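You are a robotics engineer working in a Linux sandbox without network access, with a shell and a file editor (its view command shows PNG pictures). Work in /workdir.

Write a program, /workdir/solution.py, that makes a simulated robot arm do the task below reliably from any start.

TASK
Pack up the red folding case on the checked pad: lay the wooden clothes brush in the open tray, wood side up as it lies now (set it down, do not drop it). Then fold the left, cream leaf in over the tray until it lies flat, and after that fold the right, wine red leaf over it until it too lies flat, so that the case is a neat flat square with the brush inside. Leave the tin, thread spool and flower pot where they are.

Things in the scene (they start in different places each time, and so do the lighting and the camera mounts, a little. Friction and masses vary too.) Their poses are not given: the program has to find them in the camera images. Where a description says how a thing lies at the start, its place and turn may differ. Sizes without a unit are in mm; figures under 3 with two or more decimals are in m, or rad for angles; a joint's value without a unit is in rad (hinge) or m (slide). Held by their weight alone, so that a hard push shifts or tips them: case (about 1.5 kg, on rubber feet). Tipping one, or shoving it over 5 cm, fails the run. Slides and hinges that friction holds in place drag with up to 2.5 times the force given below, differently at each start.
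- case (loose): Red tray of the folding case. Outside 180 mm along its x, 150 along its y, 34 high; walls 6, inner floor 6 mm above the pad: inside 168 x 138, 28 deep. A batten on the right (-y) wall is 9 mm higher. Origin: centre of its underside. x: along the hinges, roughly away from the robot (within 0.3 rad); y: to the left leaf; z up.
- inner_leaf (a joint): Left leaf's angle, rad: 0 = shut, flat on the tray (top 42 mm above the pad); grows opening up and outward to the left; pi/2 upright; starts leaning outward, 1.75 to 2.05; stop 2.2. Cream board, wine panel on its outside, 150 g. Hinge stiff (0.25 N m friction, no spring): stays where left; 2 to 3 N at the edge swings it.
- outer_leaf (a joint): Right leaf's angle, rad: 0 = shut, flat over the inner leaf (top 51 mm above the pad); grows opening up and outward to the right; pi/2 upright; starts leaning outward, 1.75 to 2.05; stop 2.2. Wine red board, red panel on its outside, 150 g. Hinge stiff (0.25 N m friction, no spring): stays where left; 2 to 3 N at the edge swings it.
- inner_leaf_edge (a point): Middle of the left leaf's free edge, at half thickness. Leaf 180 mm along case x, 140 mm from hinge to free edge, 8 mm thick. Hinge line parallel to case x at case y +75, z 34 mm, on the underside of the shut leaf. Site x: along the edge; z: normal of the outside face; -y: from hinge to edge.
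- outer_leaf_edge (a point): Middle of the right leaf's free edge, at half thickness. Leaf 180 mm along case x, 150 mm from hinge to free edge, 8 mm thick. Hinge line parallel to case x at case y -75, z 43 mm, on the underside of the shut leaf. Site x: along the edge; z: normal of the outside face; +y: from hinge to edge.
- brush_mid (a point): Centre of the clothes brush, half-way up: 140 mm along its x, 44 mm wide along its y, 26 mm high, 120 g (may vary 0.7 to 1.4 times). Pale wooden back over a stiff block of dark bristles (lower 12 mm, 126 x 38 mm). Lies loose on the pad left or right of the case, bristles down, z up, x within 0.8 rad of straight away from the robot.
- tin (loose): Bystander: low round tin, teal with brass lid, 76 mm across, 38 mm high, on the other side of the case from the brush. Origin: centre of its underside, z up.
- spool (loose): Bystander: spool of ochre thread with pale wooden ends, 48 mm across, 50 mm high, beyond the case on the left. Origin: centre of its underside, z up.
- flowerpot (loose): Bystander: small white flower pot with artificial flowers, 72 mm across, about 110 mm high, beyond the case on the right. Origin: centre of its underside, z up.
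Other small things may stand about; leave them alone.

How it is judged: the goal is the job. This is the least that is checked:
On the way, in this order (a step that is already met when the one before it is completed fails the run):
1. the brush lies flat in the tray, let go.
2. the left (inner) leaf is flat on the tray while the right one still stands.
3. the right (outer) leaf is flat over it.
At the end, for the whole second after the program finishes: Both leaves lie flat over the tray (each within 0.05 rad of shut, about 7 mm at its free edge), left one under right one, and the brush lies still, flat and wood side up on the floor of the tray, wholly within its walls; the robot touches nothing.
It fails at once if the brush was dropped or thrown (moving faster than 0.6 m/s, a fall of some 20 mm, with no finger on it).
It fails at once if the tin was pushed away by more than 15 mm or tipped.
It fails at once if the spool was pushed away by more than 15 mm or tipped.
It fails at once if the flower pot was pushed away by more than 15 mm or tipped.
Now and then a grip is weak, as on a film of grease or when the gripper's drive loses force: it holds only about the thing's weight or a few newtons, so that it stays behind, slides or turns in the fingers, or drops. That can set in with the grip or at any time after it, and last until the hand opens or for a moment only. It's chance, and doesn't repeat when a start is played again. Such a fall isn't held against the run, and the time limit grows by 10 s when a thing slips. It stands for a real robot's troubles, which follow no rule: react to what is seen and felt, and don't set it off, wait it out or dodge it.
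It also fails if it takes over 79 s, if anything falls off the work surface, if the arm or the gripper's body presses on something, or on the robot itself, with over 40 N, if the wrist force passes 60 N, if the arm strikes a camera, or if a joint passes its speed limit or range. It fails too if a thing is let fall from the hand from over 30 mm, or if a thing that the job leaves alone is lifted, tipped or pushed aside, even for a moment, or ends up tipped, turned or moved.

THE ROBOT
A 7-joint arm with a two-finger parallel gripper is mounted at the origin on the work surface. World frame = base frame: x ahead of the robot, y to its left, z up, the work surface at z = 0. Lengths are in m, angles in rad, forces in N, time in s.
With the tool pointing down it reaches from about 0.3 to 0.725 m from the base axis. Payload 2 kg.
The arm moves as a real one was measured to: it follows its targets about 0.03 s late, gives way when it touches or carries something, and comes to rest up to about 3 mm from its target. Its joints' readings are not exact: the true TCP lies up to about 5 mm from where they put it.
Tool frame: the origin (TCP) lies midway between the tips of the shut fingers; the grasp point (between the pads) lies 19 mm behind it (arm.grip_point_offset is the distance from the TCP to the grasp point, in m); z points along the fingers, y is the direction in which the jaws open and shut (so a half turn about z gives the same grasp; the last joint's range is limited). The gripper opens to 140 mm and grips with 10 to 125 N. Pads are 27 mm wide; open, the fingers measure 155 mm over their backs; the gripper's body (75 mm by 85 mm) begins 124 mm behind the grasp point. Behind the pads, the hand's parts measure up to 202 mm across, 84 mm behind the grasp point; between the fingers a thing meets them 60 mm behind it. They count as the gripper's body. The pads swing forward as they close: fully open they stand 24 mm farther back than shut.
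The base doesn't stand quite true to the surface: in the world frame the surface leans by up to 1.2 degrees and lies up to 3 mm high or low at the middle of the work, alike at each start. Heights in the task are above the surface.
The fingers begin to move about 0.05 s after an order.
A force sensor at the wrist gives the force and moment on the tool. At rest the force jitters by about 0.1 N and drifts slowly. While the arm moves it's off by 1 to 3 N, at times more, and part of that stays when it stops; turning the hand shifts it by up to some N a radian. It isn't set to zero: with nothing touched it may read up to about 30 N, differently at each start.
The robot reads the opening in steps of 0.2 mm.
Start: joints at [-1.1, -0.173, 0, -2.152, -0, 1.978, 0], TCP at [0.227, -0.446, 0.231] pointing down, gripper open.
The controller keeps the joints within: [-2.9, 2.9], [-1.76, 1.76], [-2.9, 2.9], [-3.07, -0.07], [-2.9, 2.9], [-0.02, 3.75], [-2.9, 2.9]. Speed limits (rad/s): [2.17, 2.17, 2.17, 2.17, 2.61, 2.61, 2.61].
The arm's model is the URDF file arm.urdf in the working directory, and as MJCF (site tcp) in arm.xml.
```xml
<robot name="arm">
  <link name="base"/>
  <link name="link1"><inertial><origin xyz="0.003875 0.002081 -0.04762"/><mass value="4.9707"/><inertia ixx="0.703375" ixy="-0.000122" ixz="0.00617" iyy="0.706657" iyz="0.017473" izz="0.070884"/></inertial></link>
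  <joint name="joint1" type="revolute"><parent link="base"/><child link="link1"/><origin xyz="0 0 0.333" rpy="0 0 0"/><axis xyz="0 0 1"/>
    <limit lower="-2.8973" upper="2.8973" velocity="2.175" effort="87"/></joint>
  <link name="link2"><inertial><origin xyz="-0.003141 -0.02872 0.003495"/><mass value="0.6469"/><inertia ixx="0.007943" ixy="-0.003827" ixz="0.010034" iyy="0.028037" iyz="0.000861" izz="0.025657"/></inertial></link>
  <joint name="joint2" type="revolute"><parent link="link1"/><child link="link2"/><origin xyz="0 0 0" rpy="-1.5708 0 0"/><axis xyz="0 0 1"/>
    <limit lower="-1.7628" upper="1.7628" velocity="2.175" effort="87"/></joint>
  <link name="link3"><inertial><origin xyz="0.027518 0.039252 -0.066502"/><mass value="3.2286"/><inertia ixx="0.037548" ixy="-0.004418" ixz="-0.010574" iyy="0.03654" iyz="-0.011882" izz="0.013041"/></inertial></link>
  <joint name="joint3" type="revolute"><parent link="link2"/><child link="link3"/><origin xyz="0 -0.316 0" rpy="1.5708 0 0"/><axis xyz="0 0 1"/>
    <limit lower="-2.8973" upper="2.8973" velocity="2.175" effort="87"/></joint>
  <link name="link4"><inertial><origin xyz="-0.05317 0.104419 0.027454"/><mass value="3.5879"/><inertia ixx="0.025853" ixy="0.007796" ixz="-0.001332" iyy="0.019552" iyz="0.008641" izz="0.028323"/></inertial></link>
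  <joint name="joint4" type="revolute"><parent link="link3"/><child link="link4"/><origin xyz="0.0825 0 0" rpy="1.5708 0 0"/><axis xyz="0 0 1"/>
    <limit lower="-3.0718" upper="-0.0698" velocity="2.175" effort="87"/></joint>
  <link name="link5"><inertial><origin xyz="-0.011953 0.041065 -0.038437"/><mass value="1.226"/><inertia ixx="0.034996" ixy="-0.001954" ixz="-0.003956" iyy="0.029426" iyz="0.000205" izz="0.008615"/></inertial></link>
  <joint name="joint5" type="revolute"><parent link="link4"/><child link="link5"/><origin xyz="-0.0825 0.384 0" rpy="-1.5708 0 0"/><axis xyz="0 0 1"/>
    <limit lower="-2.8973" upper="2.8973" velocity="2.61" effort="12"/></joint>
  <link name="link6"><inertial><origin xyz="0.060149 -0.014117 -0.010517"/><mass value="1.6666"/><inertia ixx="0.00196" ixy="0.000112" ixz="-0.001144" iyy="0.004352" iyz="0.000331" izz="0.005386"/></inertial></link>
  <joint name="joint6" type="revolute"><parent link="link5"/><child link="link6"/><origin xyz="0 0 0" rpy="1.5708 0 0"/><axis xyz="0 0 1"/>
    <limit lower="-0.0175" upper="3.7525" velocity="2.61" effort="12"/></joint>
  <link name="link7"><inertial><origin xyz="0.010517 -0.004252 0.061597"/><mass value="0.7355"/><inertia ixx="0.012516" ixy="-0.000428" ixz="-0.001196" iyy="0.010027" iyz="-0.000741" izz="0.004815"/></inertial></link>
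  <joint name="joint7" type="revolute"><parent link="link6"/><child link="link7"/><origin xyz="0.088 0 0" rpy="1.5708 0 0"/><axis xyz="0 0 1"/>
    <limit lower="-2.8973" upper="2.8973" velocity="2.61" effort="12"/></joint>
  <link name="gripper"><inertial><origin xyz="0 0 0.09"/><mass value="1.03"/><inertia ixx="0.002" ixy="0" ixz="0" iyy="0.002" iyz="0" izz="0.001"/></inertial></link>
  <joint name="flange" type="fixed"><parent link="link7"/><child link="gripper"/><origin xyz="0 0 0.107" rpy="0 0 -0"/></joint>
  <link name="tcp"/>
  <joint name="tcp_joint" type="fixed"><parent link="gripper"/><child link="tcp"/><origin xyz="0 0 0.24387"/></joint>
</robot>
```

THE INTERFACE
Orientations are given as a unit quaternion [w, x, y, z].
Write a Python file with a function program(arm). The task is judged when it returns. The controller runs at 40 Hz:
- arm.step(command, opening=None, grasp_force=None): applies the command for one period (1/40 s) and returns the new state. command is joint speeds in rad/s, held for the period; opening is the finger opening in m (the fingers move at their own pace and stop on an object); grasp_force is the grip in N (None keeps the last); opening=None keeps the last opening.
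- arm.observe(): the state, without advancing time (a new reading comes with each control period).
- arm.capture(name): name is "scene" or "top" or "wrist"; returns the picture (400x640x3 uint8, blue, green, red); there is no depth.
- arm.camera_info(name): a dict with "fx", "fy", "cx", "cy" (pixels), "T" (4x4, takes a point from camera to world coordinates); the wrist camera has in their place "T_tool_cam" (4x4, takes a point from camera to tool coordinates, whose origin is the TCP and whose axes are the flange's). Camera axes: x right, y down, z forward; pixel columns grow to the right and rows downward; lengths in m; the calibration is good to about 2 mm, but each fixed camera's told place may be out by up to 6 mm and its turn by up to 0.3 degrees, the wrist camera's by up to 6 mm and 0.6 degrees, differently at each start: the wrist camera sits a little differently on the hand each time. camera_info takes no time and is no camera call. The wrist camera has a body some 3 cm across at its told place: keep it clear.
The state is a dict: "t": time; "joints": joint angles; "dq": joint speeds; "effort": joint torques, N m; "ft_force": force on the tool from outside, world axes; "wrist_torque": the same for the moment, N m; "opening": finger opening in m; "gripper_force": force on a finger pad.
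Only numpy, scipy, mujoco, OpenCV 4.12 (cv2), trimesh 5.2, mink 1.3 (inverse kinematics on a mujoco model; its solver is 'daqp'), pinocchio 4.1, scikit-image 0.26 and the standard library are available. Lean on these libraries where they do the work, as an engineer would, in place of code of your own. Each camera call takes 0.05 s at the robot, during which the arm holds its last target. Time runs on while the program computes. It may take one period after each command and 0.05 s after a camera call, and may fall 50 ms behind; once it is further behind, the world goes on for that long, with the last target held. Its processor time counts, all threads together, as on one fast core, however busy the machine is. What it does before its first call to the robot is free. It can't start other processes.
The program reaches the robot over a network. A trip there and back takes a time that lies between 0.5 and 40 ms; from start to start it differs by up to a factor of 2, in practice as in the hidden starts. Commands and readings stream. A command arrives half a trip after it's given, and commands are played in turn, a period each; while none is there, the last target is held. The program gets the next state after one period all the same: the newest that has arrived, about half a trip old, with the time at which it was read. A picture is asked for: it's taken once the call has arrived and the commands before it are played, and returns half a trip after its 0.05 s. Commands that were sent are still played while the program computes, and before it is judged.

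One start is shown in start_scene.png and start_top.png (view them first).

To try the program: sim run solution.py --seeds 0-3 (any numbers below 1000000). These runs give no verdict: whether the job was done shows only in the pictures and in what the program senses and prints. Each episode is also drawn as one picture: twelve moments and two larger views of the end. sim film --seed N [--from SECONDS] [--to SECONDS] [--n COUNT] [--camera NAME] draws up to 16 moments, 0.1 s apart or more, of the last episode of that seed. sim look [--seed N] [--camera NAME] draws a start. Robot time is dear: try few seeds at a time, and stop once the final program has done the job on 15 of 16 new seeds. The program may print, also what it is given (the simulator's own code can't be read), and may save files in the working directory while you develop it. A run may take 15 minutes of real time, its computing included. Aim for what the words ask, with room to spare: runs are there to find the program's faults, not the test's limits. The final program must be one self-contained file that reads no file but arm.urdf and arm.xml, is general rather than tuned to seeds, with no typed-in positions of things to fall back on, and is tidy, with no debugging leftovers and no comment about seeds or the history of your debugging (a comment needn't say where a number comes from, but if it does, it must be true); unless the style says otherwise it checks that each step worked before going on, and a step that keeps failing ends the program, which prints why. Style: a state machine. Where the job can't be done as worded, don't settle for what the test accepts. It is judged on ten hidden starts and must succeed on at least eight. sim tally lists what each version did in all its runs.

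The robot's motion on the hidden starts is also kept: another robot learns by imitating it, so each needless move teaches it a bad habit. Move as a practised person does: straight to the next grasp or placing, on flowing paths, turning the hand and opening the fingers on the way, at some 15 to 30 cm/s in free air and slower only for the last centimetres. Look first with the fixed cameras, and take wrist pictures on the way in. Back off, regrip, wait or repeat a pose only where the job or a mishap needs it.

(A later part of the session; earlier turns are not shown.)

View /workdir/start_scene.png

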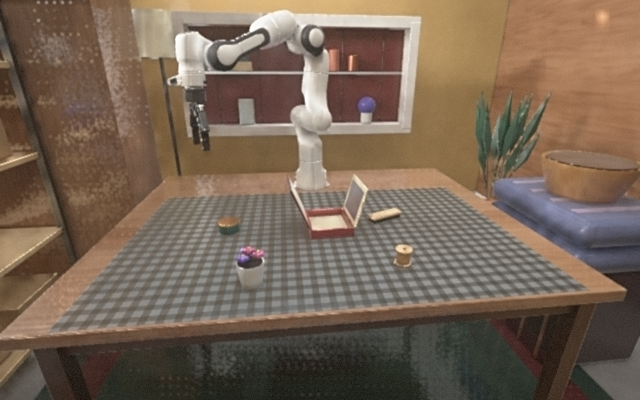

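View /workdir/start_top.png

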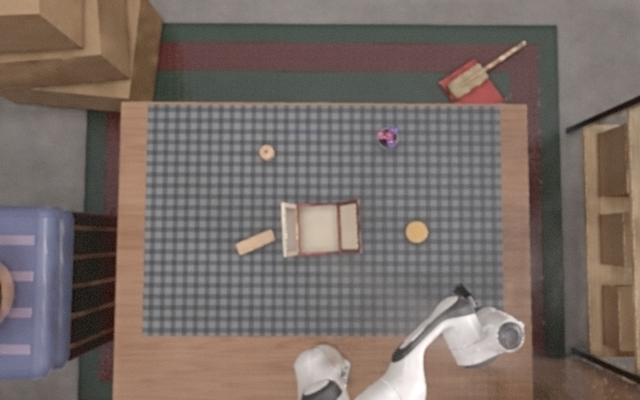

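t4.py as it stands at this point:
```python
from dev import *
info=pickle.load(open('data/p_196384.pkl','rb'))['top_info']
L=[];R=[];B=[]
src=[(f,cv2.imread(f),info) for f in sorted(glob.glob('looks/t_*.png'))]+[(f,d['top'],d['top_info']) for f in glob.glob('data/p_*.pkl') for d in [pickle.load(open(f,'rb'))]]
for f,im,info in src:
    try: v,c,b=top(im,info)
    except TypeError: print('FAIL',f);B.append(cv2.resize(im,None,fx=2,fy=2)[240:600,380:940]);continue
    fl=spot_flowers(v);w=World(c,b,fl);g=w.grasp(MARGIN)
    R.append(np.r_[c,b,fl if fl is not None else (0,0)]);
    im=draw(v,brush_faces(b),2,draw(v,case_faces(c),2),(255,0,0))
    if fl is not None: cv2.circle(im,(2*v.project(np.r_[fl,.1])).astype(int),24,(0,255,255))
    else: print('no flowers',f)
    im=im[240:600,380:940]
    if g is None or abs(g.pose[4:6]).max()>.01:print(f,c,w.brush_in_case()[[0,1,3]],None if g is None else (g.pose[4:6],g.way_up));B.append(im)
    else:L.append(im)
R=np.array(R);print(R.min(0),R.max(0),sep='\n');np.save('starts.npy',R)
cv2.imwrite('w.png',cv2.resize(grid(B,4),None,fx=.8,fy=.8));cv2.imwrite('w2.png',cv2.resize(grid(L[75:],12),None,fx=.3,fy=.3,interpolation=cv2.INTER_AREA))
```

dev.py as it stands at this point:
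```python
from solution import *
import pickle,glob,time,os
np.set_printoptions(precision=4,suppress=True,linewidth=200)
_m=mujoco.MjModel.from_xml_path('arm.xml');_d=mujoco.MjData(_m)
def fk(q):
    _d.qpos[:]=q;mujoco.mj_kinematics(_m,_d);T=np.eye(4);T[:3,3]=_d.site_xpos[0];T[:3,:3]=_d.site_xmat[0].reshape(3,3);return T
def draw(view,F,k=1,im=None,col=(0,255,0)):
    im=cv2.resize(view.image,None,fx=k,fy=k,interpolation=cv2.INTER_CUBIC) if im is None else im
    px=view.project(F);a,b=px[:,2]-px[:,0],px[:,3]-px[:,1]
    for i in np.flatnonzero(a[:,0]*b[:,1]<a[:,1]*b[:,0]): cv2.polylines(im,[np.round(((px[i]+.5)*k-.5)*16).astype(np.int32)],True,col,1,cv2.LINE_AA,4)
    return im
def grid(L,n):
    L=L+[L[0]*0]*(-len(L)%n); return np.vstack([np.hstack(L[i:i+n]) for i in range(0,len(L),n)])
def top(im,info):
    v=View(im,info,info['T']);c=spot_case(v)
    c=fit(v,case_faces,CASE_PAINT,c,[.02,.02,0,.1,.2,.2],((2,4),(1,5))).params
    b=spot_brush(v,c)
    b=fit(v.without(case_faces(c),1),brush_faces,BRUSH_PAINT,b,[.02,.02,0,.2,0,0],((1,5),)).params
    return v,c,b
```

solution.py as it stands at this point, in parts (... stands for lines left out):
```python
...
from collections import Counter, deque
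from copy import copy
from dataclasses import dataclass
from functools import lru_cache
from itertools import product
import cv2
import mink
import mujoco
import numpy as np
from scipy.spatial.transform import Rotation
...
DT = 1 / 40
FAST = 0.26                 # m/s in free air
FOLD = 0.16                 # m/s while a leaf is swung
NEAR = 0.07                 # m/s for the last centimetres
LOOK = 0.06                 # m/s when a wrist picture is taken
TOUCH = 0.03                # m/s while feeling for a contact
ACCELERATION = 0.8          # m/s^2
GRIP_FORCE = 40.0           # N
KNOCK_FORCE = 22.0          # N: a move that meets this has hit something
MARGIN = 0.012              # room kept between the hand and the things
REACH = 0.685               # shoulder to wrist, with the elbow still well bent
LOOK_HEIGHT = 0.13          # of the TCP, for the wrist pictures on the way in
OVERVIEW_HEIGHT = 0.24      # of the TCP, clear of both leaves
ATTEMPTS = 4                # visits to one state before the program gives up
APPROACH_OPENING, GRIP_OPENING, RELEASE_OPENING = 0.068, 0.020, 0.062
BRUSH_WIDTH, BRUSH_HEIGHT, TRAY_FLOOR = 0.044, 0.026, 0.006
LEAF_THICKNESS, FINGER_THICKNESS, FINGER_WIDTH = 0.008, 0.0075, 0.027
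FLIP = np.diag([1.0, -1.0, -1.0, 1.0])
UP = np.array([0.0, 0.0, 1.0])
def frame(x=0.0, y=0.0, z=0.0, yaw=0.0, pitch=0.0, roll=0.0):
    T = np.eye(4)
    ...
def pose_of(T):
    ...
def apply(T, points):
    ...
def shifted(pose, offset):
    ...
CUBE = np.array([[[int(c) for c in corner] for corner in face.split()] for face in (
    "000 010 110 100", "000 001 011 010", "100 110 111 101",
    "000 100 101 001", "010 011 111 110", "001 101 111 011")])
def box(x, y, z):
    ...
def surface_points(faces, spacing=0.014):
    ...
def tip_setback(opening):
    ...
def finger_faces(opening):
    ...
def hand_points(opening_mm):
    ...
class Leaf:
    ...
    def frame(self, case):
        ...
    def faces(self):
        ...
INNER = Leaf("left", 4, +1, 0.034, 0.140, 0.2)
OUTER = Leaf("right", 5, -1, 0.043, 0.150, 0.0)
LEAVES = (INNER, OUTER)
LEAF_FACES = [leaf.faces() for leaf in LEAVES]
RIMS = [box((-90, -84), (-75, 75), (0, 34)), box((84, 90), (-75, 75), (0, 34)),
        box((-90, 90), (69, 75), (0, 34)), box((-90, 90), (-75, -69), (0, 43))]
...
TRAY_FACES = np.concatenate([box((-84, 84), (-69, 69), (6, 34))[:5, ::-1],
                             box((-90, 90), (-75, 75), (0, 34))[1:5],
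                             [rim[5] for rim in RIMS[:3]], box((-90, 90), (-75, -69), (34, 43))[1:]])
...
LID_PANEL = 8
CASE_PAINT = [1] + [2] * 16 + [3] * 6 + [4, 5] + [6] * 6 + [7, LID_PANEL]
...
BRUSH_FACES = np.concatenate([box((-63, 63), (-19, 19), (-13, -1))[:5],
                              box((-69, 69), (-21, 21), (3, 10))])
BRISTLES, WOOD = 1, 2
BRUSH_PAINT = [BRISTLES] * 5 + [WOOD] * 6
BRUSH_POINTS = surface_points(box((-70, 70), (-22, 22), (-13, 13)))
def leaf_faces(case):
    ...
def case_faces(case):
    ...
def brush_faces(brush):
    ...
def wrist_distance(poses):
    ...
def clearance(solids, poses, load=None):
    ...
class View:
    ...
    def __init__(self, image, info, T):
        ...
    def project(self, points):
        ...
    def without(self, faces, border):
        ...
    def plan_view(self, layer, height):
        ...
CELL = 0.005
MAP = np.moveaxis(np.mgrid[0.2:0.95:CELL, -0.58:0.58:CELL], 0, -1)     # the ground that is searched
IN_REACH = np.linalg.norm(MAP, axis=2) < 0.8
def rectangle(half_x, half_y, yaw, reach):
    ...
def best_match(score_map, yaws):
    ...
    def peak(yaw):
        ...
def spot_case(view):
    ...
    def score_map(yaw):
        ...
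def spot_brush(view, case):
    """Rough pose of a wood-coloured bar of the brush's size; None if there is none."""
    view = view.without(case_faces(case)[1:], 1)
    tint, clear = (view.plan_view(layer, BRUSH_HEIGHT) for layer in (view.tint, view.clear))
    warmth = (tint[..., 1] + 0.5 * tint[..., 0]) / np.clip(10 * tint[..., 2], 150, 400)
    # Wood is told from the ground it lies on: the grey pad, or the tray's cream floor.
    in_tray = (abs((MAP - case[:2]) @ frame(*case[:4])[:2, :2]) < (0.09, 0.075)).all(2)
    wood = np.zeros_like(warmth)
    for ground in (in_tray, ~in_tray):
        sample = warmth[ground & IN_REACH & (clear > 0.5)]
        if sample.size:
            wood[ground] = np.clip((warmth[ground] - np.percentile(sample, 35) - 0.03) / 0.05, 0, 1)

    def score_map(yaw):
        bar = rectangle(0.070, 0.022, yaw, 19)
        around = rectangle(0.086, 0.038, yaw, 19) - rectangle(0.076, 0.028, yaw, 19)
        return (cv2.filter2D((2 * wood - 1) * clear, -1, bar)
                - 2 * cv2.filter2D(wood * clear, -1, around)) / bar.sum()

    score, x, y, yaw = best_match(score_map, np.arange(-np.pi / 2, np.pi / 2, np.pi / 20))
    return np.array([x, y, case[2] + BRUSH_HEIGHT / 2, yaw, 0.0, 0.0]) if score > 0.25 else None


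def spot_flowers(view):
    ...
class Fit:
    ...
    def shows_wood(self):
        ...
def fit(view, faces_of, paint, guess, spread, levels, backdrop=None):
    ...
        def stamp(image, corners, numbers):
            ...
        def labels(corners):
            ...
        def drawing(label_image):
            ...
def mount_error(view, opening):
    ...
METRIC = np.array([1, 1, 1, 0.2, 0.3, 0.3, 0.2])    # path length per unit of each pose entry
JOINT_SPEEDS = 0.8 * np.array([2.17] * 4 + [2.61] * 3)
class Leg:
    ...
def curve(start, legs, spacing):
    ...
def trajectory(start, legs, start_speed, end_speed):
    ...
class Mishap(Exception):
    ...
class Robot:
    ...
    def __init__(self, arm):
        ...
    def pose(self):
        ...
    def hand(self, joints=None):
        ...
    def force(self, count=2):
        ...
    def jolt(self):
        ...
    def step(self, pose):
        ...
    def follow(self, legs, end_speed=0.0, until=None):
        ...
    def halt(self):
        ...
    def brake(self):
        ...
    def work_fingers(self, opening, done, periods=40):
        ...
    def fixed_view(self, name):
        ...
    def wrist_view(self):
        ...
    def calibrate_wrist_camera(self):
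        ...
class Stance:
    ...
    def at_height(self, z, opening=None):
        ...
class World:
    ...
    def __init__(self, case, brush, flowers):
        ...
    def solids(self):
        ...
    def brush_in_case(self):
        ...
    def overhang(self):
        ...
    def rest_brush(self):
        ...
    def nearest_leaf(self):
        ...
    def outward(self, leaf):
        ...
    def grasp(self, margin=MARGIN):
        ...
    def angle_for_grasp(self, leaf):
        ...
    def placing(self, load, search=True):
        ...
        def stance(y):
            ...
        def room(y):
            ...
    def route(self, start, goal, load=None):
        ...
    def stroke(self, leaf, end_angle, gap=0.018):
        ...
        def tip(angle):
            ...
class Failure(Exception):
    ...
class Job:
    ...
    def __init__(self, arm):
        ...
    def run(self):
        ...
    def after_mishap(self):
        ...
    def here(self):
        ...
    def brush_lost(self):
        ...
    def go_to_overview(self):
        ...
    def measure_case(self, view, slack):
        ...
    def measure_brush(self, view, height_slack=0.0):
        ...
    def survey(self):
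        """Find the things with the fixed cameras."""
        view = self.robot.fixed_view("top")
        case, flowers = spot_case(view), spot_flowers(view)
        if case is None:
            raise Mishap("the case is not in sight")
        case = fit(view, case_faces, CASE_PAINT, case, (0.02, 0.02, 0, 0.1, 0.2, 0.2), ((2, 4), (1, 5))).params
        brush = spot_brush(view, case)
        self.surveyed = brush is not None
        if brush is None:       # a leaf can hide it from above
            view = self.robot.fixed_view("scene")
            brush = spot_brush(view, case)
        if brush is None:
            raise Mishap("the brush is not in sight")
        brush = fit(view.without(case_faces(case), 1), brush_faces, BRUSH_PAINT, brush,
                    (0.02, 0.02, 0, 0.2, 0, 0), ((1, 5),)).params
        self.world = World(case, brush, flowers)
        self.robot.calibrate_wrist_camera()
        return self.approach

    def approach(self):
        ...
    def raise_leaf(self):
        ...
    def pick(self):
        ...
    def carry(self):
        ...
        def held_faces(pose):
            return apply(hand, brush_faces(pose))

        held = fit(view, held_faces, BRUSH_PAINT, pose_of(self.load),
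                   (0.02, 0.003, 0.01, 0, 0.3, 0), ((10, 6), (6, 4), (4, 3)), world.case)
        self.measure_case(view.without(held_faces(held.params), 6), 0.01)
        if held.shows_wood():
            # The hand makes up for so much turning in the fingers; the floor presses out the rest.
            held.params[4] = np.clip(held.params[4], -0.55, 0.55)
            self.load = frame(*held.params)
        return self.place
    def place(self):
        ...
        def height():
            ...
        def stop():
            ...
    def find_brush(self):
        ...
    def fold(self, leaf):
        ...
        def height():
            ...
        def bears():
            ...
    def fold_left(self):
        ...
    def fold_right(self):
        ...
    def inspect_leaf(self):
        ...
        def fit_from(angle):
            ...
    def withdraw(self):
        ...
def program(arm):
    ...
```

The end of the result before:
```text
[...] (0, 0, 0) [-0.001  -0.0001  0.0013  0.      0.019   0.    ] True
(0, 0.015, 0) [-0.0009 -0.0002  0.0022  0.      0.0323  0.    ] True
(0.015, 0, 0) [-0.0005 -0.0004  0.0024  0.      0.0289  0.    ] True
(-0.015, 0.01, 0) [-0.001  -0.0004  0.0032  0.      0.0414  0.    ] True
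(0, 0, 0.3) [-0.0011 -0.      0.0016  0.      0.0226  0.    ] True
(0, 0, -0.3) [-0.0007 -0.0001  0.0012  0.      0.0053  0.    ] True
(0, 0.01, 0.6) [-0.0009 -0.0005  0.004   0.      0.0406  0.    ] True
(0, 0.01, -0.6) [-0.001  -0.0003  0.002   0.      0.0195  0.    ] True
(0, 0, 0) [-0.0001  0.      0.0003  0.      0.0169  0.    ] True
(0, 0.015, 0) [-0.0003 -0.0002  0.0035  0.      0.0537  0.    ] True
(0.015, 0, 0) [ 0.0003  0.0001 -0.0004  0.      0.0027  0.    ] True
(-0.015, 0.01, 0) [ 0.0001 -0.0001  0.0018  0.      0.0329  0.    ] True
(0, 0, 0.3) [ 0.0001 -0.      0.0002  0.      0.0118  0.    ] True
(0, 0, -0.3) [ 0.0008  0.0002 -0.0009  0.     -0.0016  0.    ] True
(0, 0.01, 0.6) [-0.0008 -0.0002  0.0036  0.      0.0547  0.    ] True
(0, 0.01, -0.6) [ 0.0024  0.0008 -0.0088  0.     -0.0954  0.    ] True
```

```bash
cd /workdir; cat > t9.py <<'E'
from dev import *
import solution as S
info=pickle.load(open('data/p_196384.pkl','rb'))['top_info'];bm=S.best_match;last=[]
def spy(f,y):
    r=bm(f,y);last.append((r,f,y));return r
S.best_match=spy;out=[]
for f in sorted(glob.glob('looks/t_*.png')):
    v=View(cv2.imread(f),info,info['T']);c=spot_case(v);c=fit(v,case_faces,CASE_PAINT,c,[.02,.02,0,.1,.2,.2],((2,4),(1,5))).params
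    spot_brush(v,c);r,fn,y=last[-1];far=np.linalg.norm(MAP-r[1:3],axis=2)>.12
    cl=dict(zip(fn.__code__.co_freevars,[x.cell_contents for x in fn.__closure__]));q=bm(lambda a:fn(a)*far,y)
    im=cv2.cvtColor((cl['wood']*cl['clear']*200+55*cl['clear']).astype(np.uint8),cv2.COLOR_GRAY2BGR)
    for z,col in((r,(0,255,0)),(q,(0,0,255))):cv2.circle(im,(int((z[2]+.58)/CELL),int((z[1]-.2)/CELL)),3,col)
    im=cv2.resize(im[::-1,::-1],None,fx=2,fy=2);cv2.putText(im,f'{f[-7:-4]} {r[0]:.2f} {q[0]:.2f}',(5,290),0,.6,(0,255,255));out.append((r[0],q[0],im))
a=sorted(out,key=lambda o:o[0]);b=sorted(out,key=lambda o:-o[1]);print([round(float(o[0]),2) for o in a[:8]],[round(float(o[1]),2) for o in b[:8]])
cv2.imwrite('w.png',grid([o[2] for o in a[:4]+b[:4]],4))
E
OMP_NUM_THREADS=1 python t9.py
```

View /workdir/w.png

```text
[0.13, 0.6, 0.64, 0.65, 0.68, 0.69, 0.7, 0.71] [0.33, 0.33, 0.31, 0.3, 0.3, 0.3, 0.3, 0.3]
```

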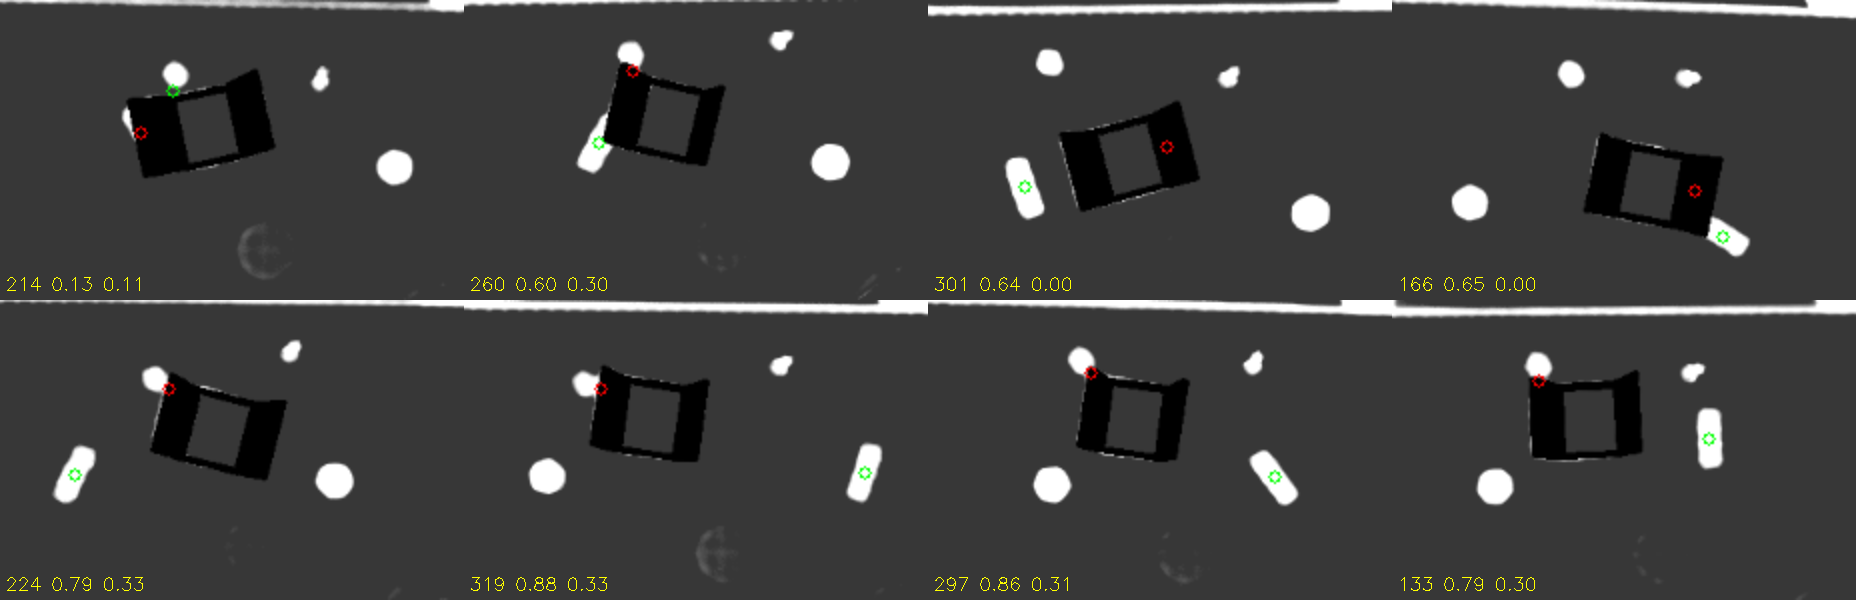

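```bash
cd /workdir; python - <<'E'
s=open('solution.py').read()
def rep(a,b):
    global s
    assert s.count(a)==1,(s.count(a),a); s=s.replace(a,b)
def between(a,b,new):
    global s
    i=s.index(a);j=s.index(b,i) if b else len(s);s=s[:i]+new+s[j:]
rep("if score > 0.25 else","if score > 0.4 else")
between('''        case = fit(view, case_faces, CASE_PAINT, case, (0.02''','''        self.robot.calibrate_wrist''','''        case = fit(view, case_faces, CASE_PAINT, case, (0.02, 0.02, 0, 0.1, 0.2, 0.2), ((2, 3), (1, 2))).params
        # A brush that peeps out from under a leaf can pass for part of it, so try the leaves upright too.
        brush = spot_brush(view, case)
        if brush is None:
            case[4:] = 1.8
            brush = spot_brush(view, case)
        if brush is None:
            raise Mishap("the brush is not in sight")
        both = fit(view, lambda p: np.concatenate([brush_faces(p[:6]), case_faces(p[6:])]),
                   [10 + n for n in BRUSH_PAINT] + CASE_PAINT, np.r_[brush, case],
                   (0.02, 0.02, 0, 0.2, 0, 0) + (0.02, 0.02, 0, 0.1, 0.2, 0.2), ((1, 6),)).params
        self.world, self.surveyed = World(both[6:], both[:6], flowers), True
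''')
rep('"""Find the things with the fixed cameras."""','"""Find the things with the top camera."""')
rep('''            held.params[4] = np.clip(held.params[4], -0.55, 0.55)
            self.load = frame(*held.params)
''','''            pitch = pose_of(self.load)[4]
            if abs(held.params[4] - pitch) > 0.08:
                pitch = np.clip(held.params[4], -0.55, 0.55)
            self.load = frame(*held.params[:4], pitch, held.params[5])
''')
open('solution.py','w').write(s)
s=open('dev.py').read()
s=s[:s.index('def top(')]+'''def top(im,info):
    v=View(im,info,info['T']);j=Job.__new__(Job);j.robot=type('R',(),dict(fixed_view=lambda s,n:v,calibrate_wrist_camera=lambda s:0))()
    j.survey();return v,j.world.case,j.world.brush
'''
open('dev.py','w').write(s)
E
cp starts.npy starts_old.npy; sed -i 's/except TypeError/except Mishap/; s/None if g is None else (g.pose\[4:6\],g.way_up)/w.angle_for_grasp(w.nearest_leaf()) if g is None else g.pose[4:6]/' t4.py; OMP_NUM_THREADS=1 python t4.py; python -c "
import numpy as np
a=np.load('starts_old.npy');b=np.load('starts.npy');b=np.delete(b,114,0) if len(b)>len(a) else b;print(np.abs(a-b).max(0).round(3),np.abs(a-b).std(0).round(4))"
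```

View /workdir/w.png

```text
looks/t_138.png [0.5171 0.0346 0.     0.2736 1.9689 1.933 ] [-0.0473  0.2125 -0.2503] [-0.12  0.  ]
looks/t_174.png [ 0.5493  0.1028  0.     -0.0367  1.7712  1.9146] [-0.0327  0.1785  0.089 ] [ 0.24 -0.06]
looks/t_210.png [ 0.5065 -0.0272  0.      0.081   1.7323  1.942 ] [ 0.0644 -0.2049  0.0129] [0.   0.06]
looks/t_213.png [ 0.5359  0.1414  0.     -0.1037  1.8238  2.0346] [ 0.0228  0.1828 -0.9193] [-0.12  0.  ]
looks/t_214.png [0.6286 0.0591 0.     0.2145 1.9002 1.9694] [0.0211 0.1601 0.2729] 1.5901766074423798
looks/t_240.png [ 0.5789  0.0317  0.     -0.0475  1.8755  1.7842] [ 0.0445  0.1867 -0.5672] [-0.24  0.  ]
looks/t_260.png [ 0.6468  0.0667  0.     -0.2294  1.8786  1.7851] [-0.0969  0.1532 -0.2734] [-0.36  0.  ]
looks/t_263.png [0.655  0.0499 0.     0.0744 1.8179 1.8424] [-0.1126  0.1596 -0.3982] [-0.12  0.  ]
looks/t_284.png [0.6078 0.0277 0.     0.2503 1.8295 1.9487] [ 0.0315  0.187  -0.4609] [-0.24  0.  ]
data/p_588a23.pkl [ 0.5319 -0.0549  0.     -0.2824  1.7913  2.0338] [ 0.0187 -0.205   0.3903] [-0.48  0.  ]
data/p_3a421a.pkl [ 0.6368 -0.0938  0.     -0.1441  1.7614  1.8739] [-0.0512 -0.1745  0.7427] [-0.24  0.  ]
[ 0.4302 -0.1585  0.     -0.3211  1.7151  1.7512  0.3269 -0.4526  0.013  -1.2626  0.      0.      0.73   -0.315 ]
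[ 0.7097  0.1514  0.      0.3098  2.0385  2.0868  0.6443  0.444   0.013   1.1933  0.      0.      0.885  -0.09  ]
[0.    0.005 0.    0.01  0.035 0.044 0.001 0.001 0.    0.014 0.    0.
 0.    0.   ] [0.0001 0.0003 0.     0.0008 0.0026 0.0044 0.0001 0.0001 0.     0.0018
 0.     0.     0.     0.    ]
```

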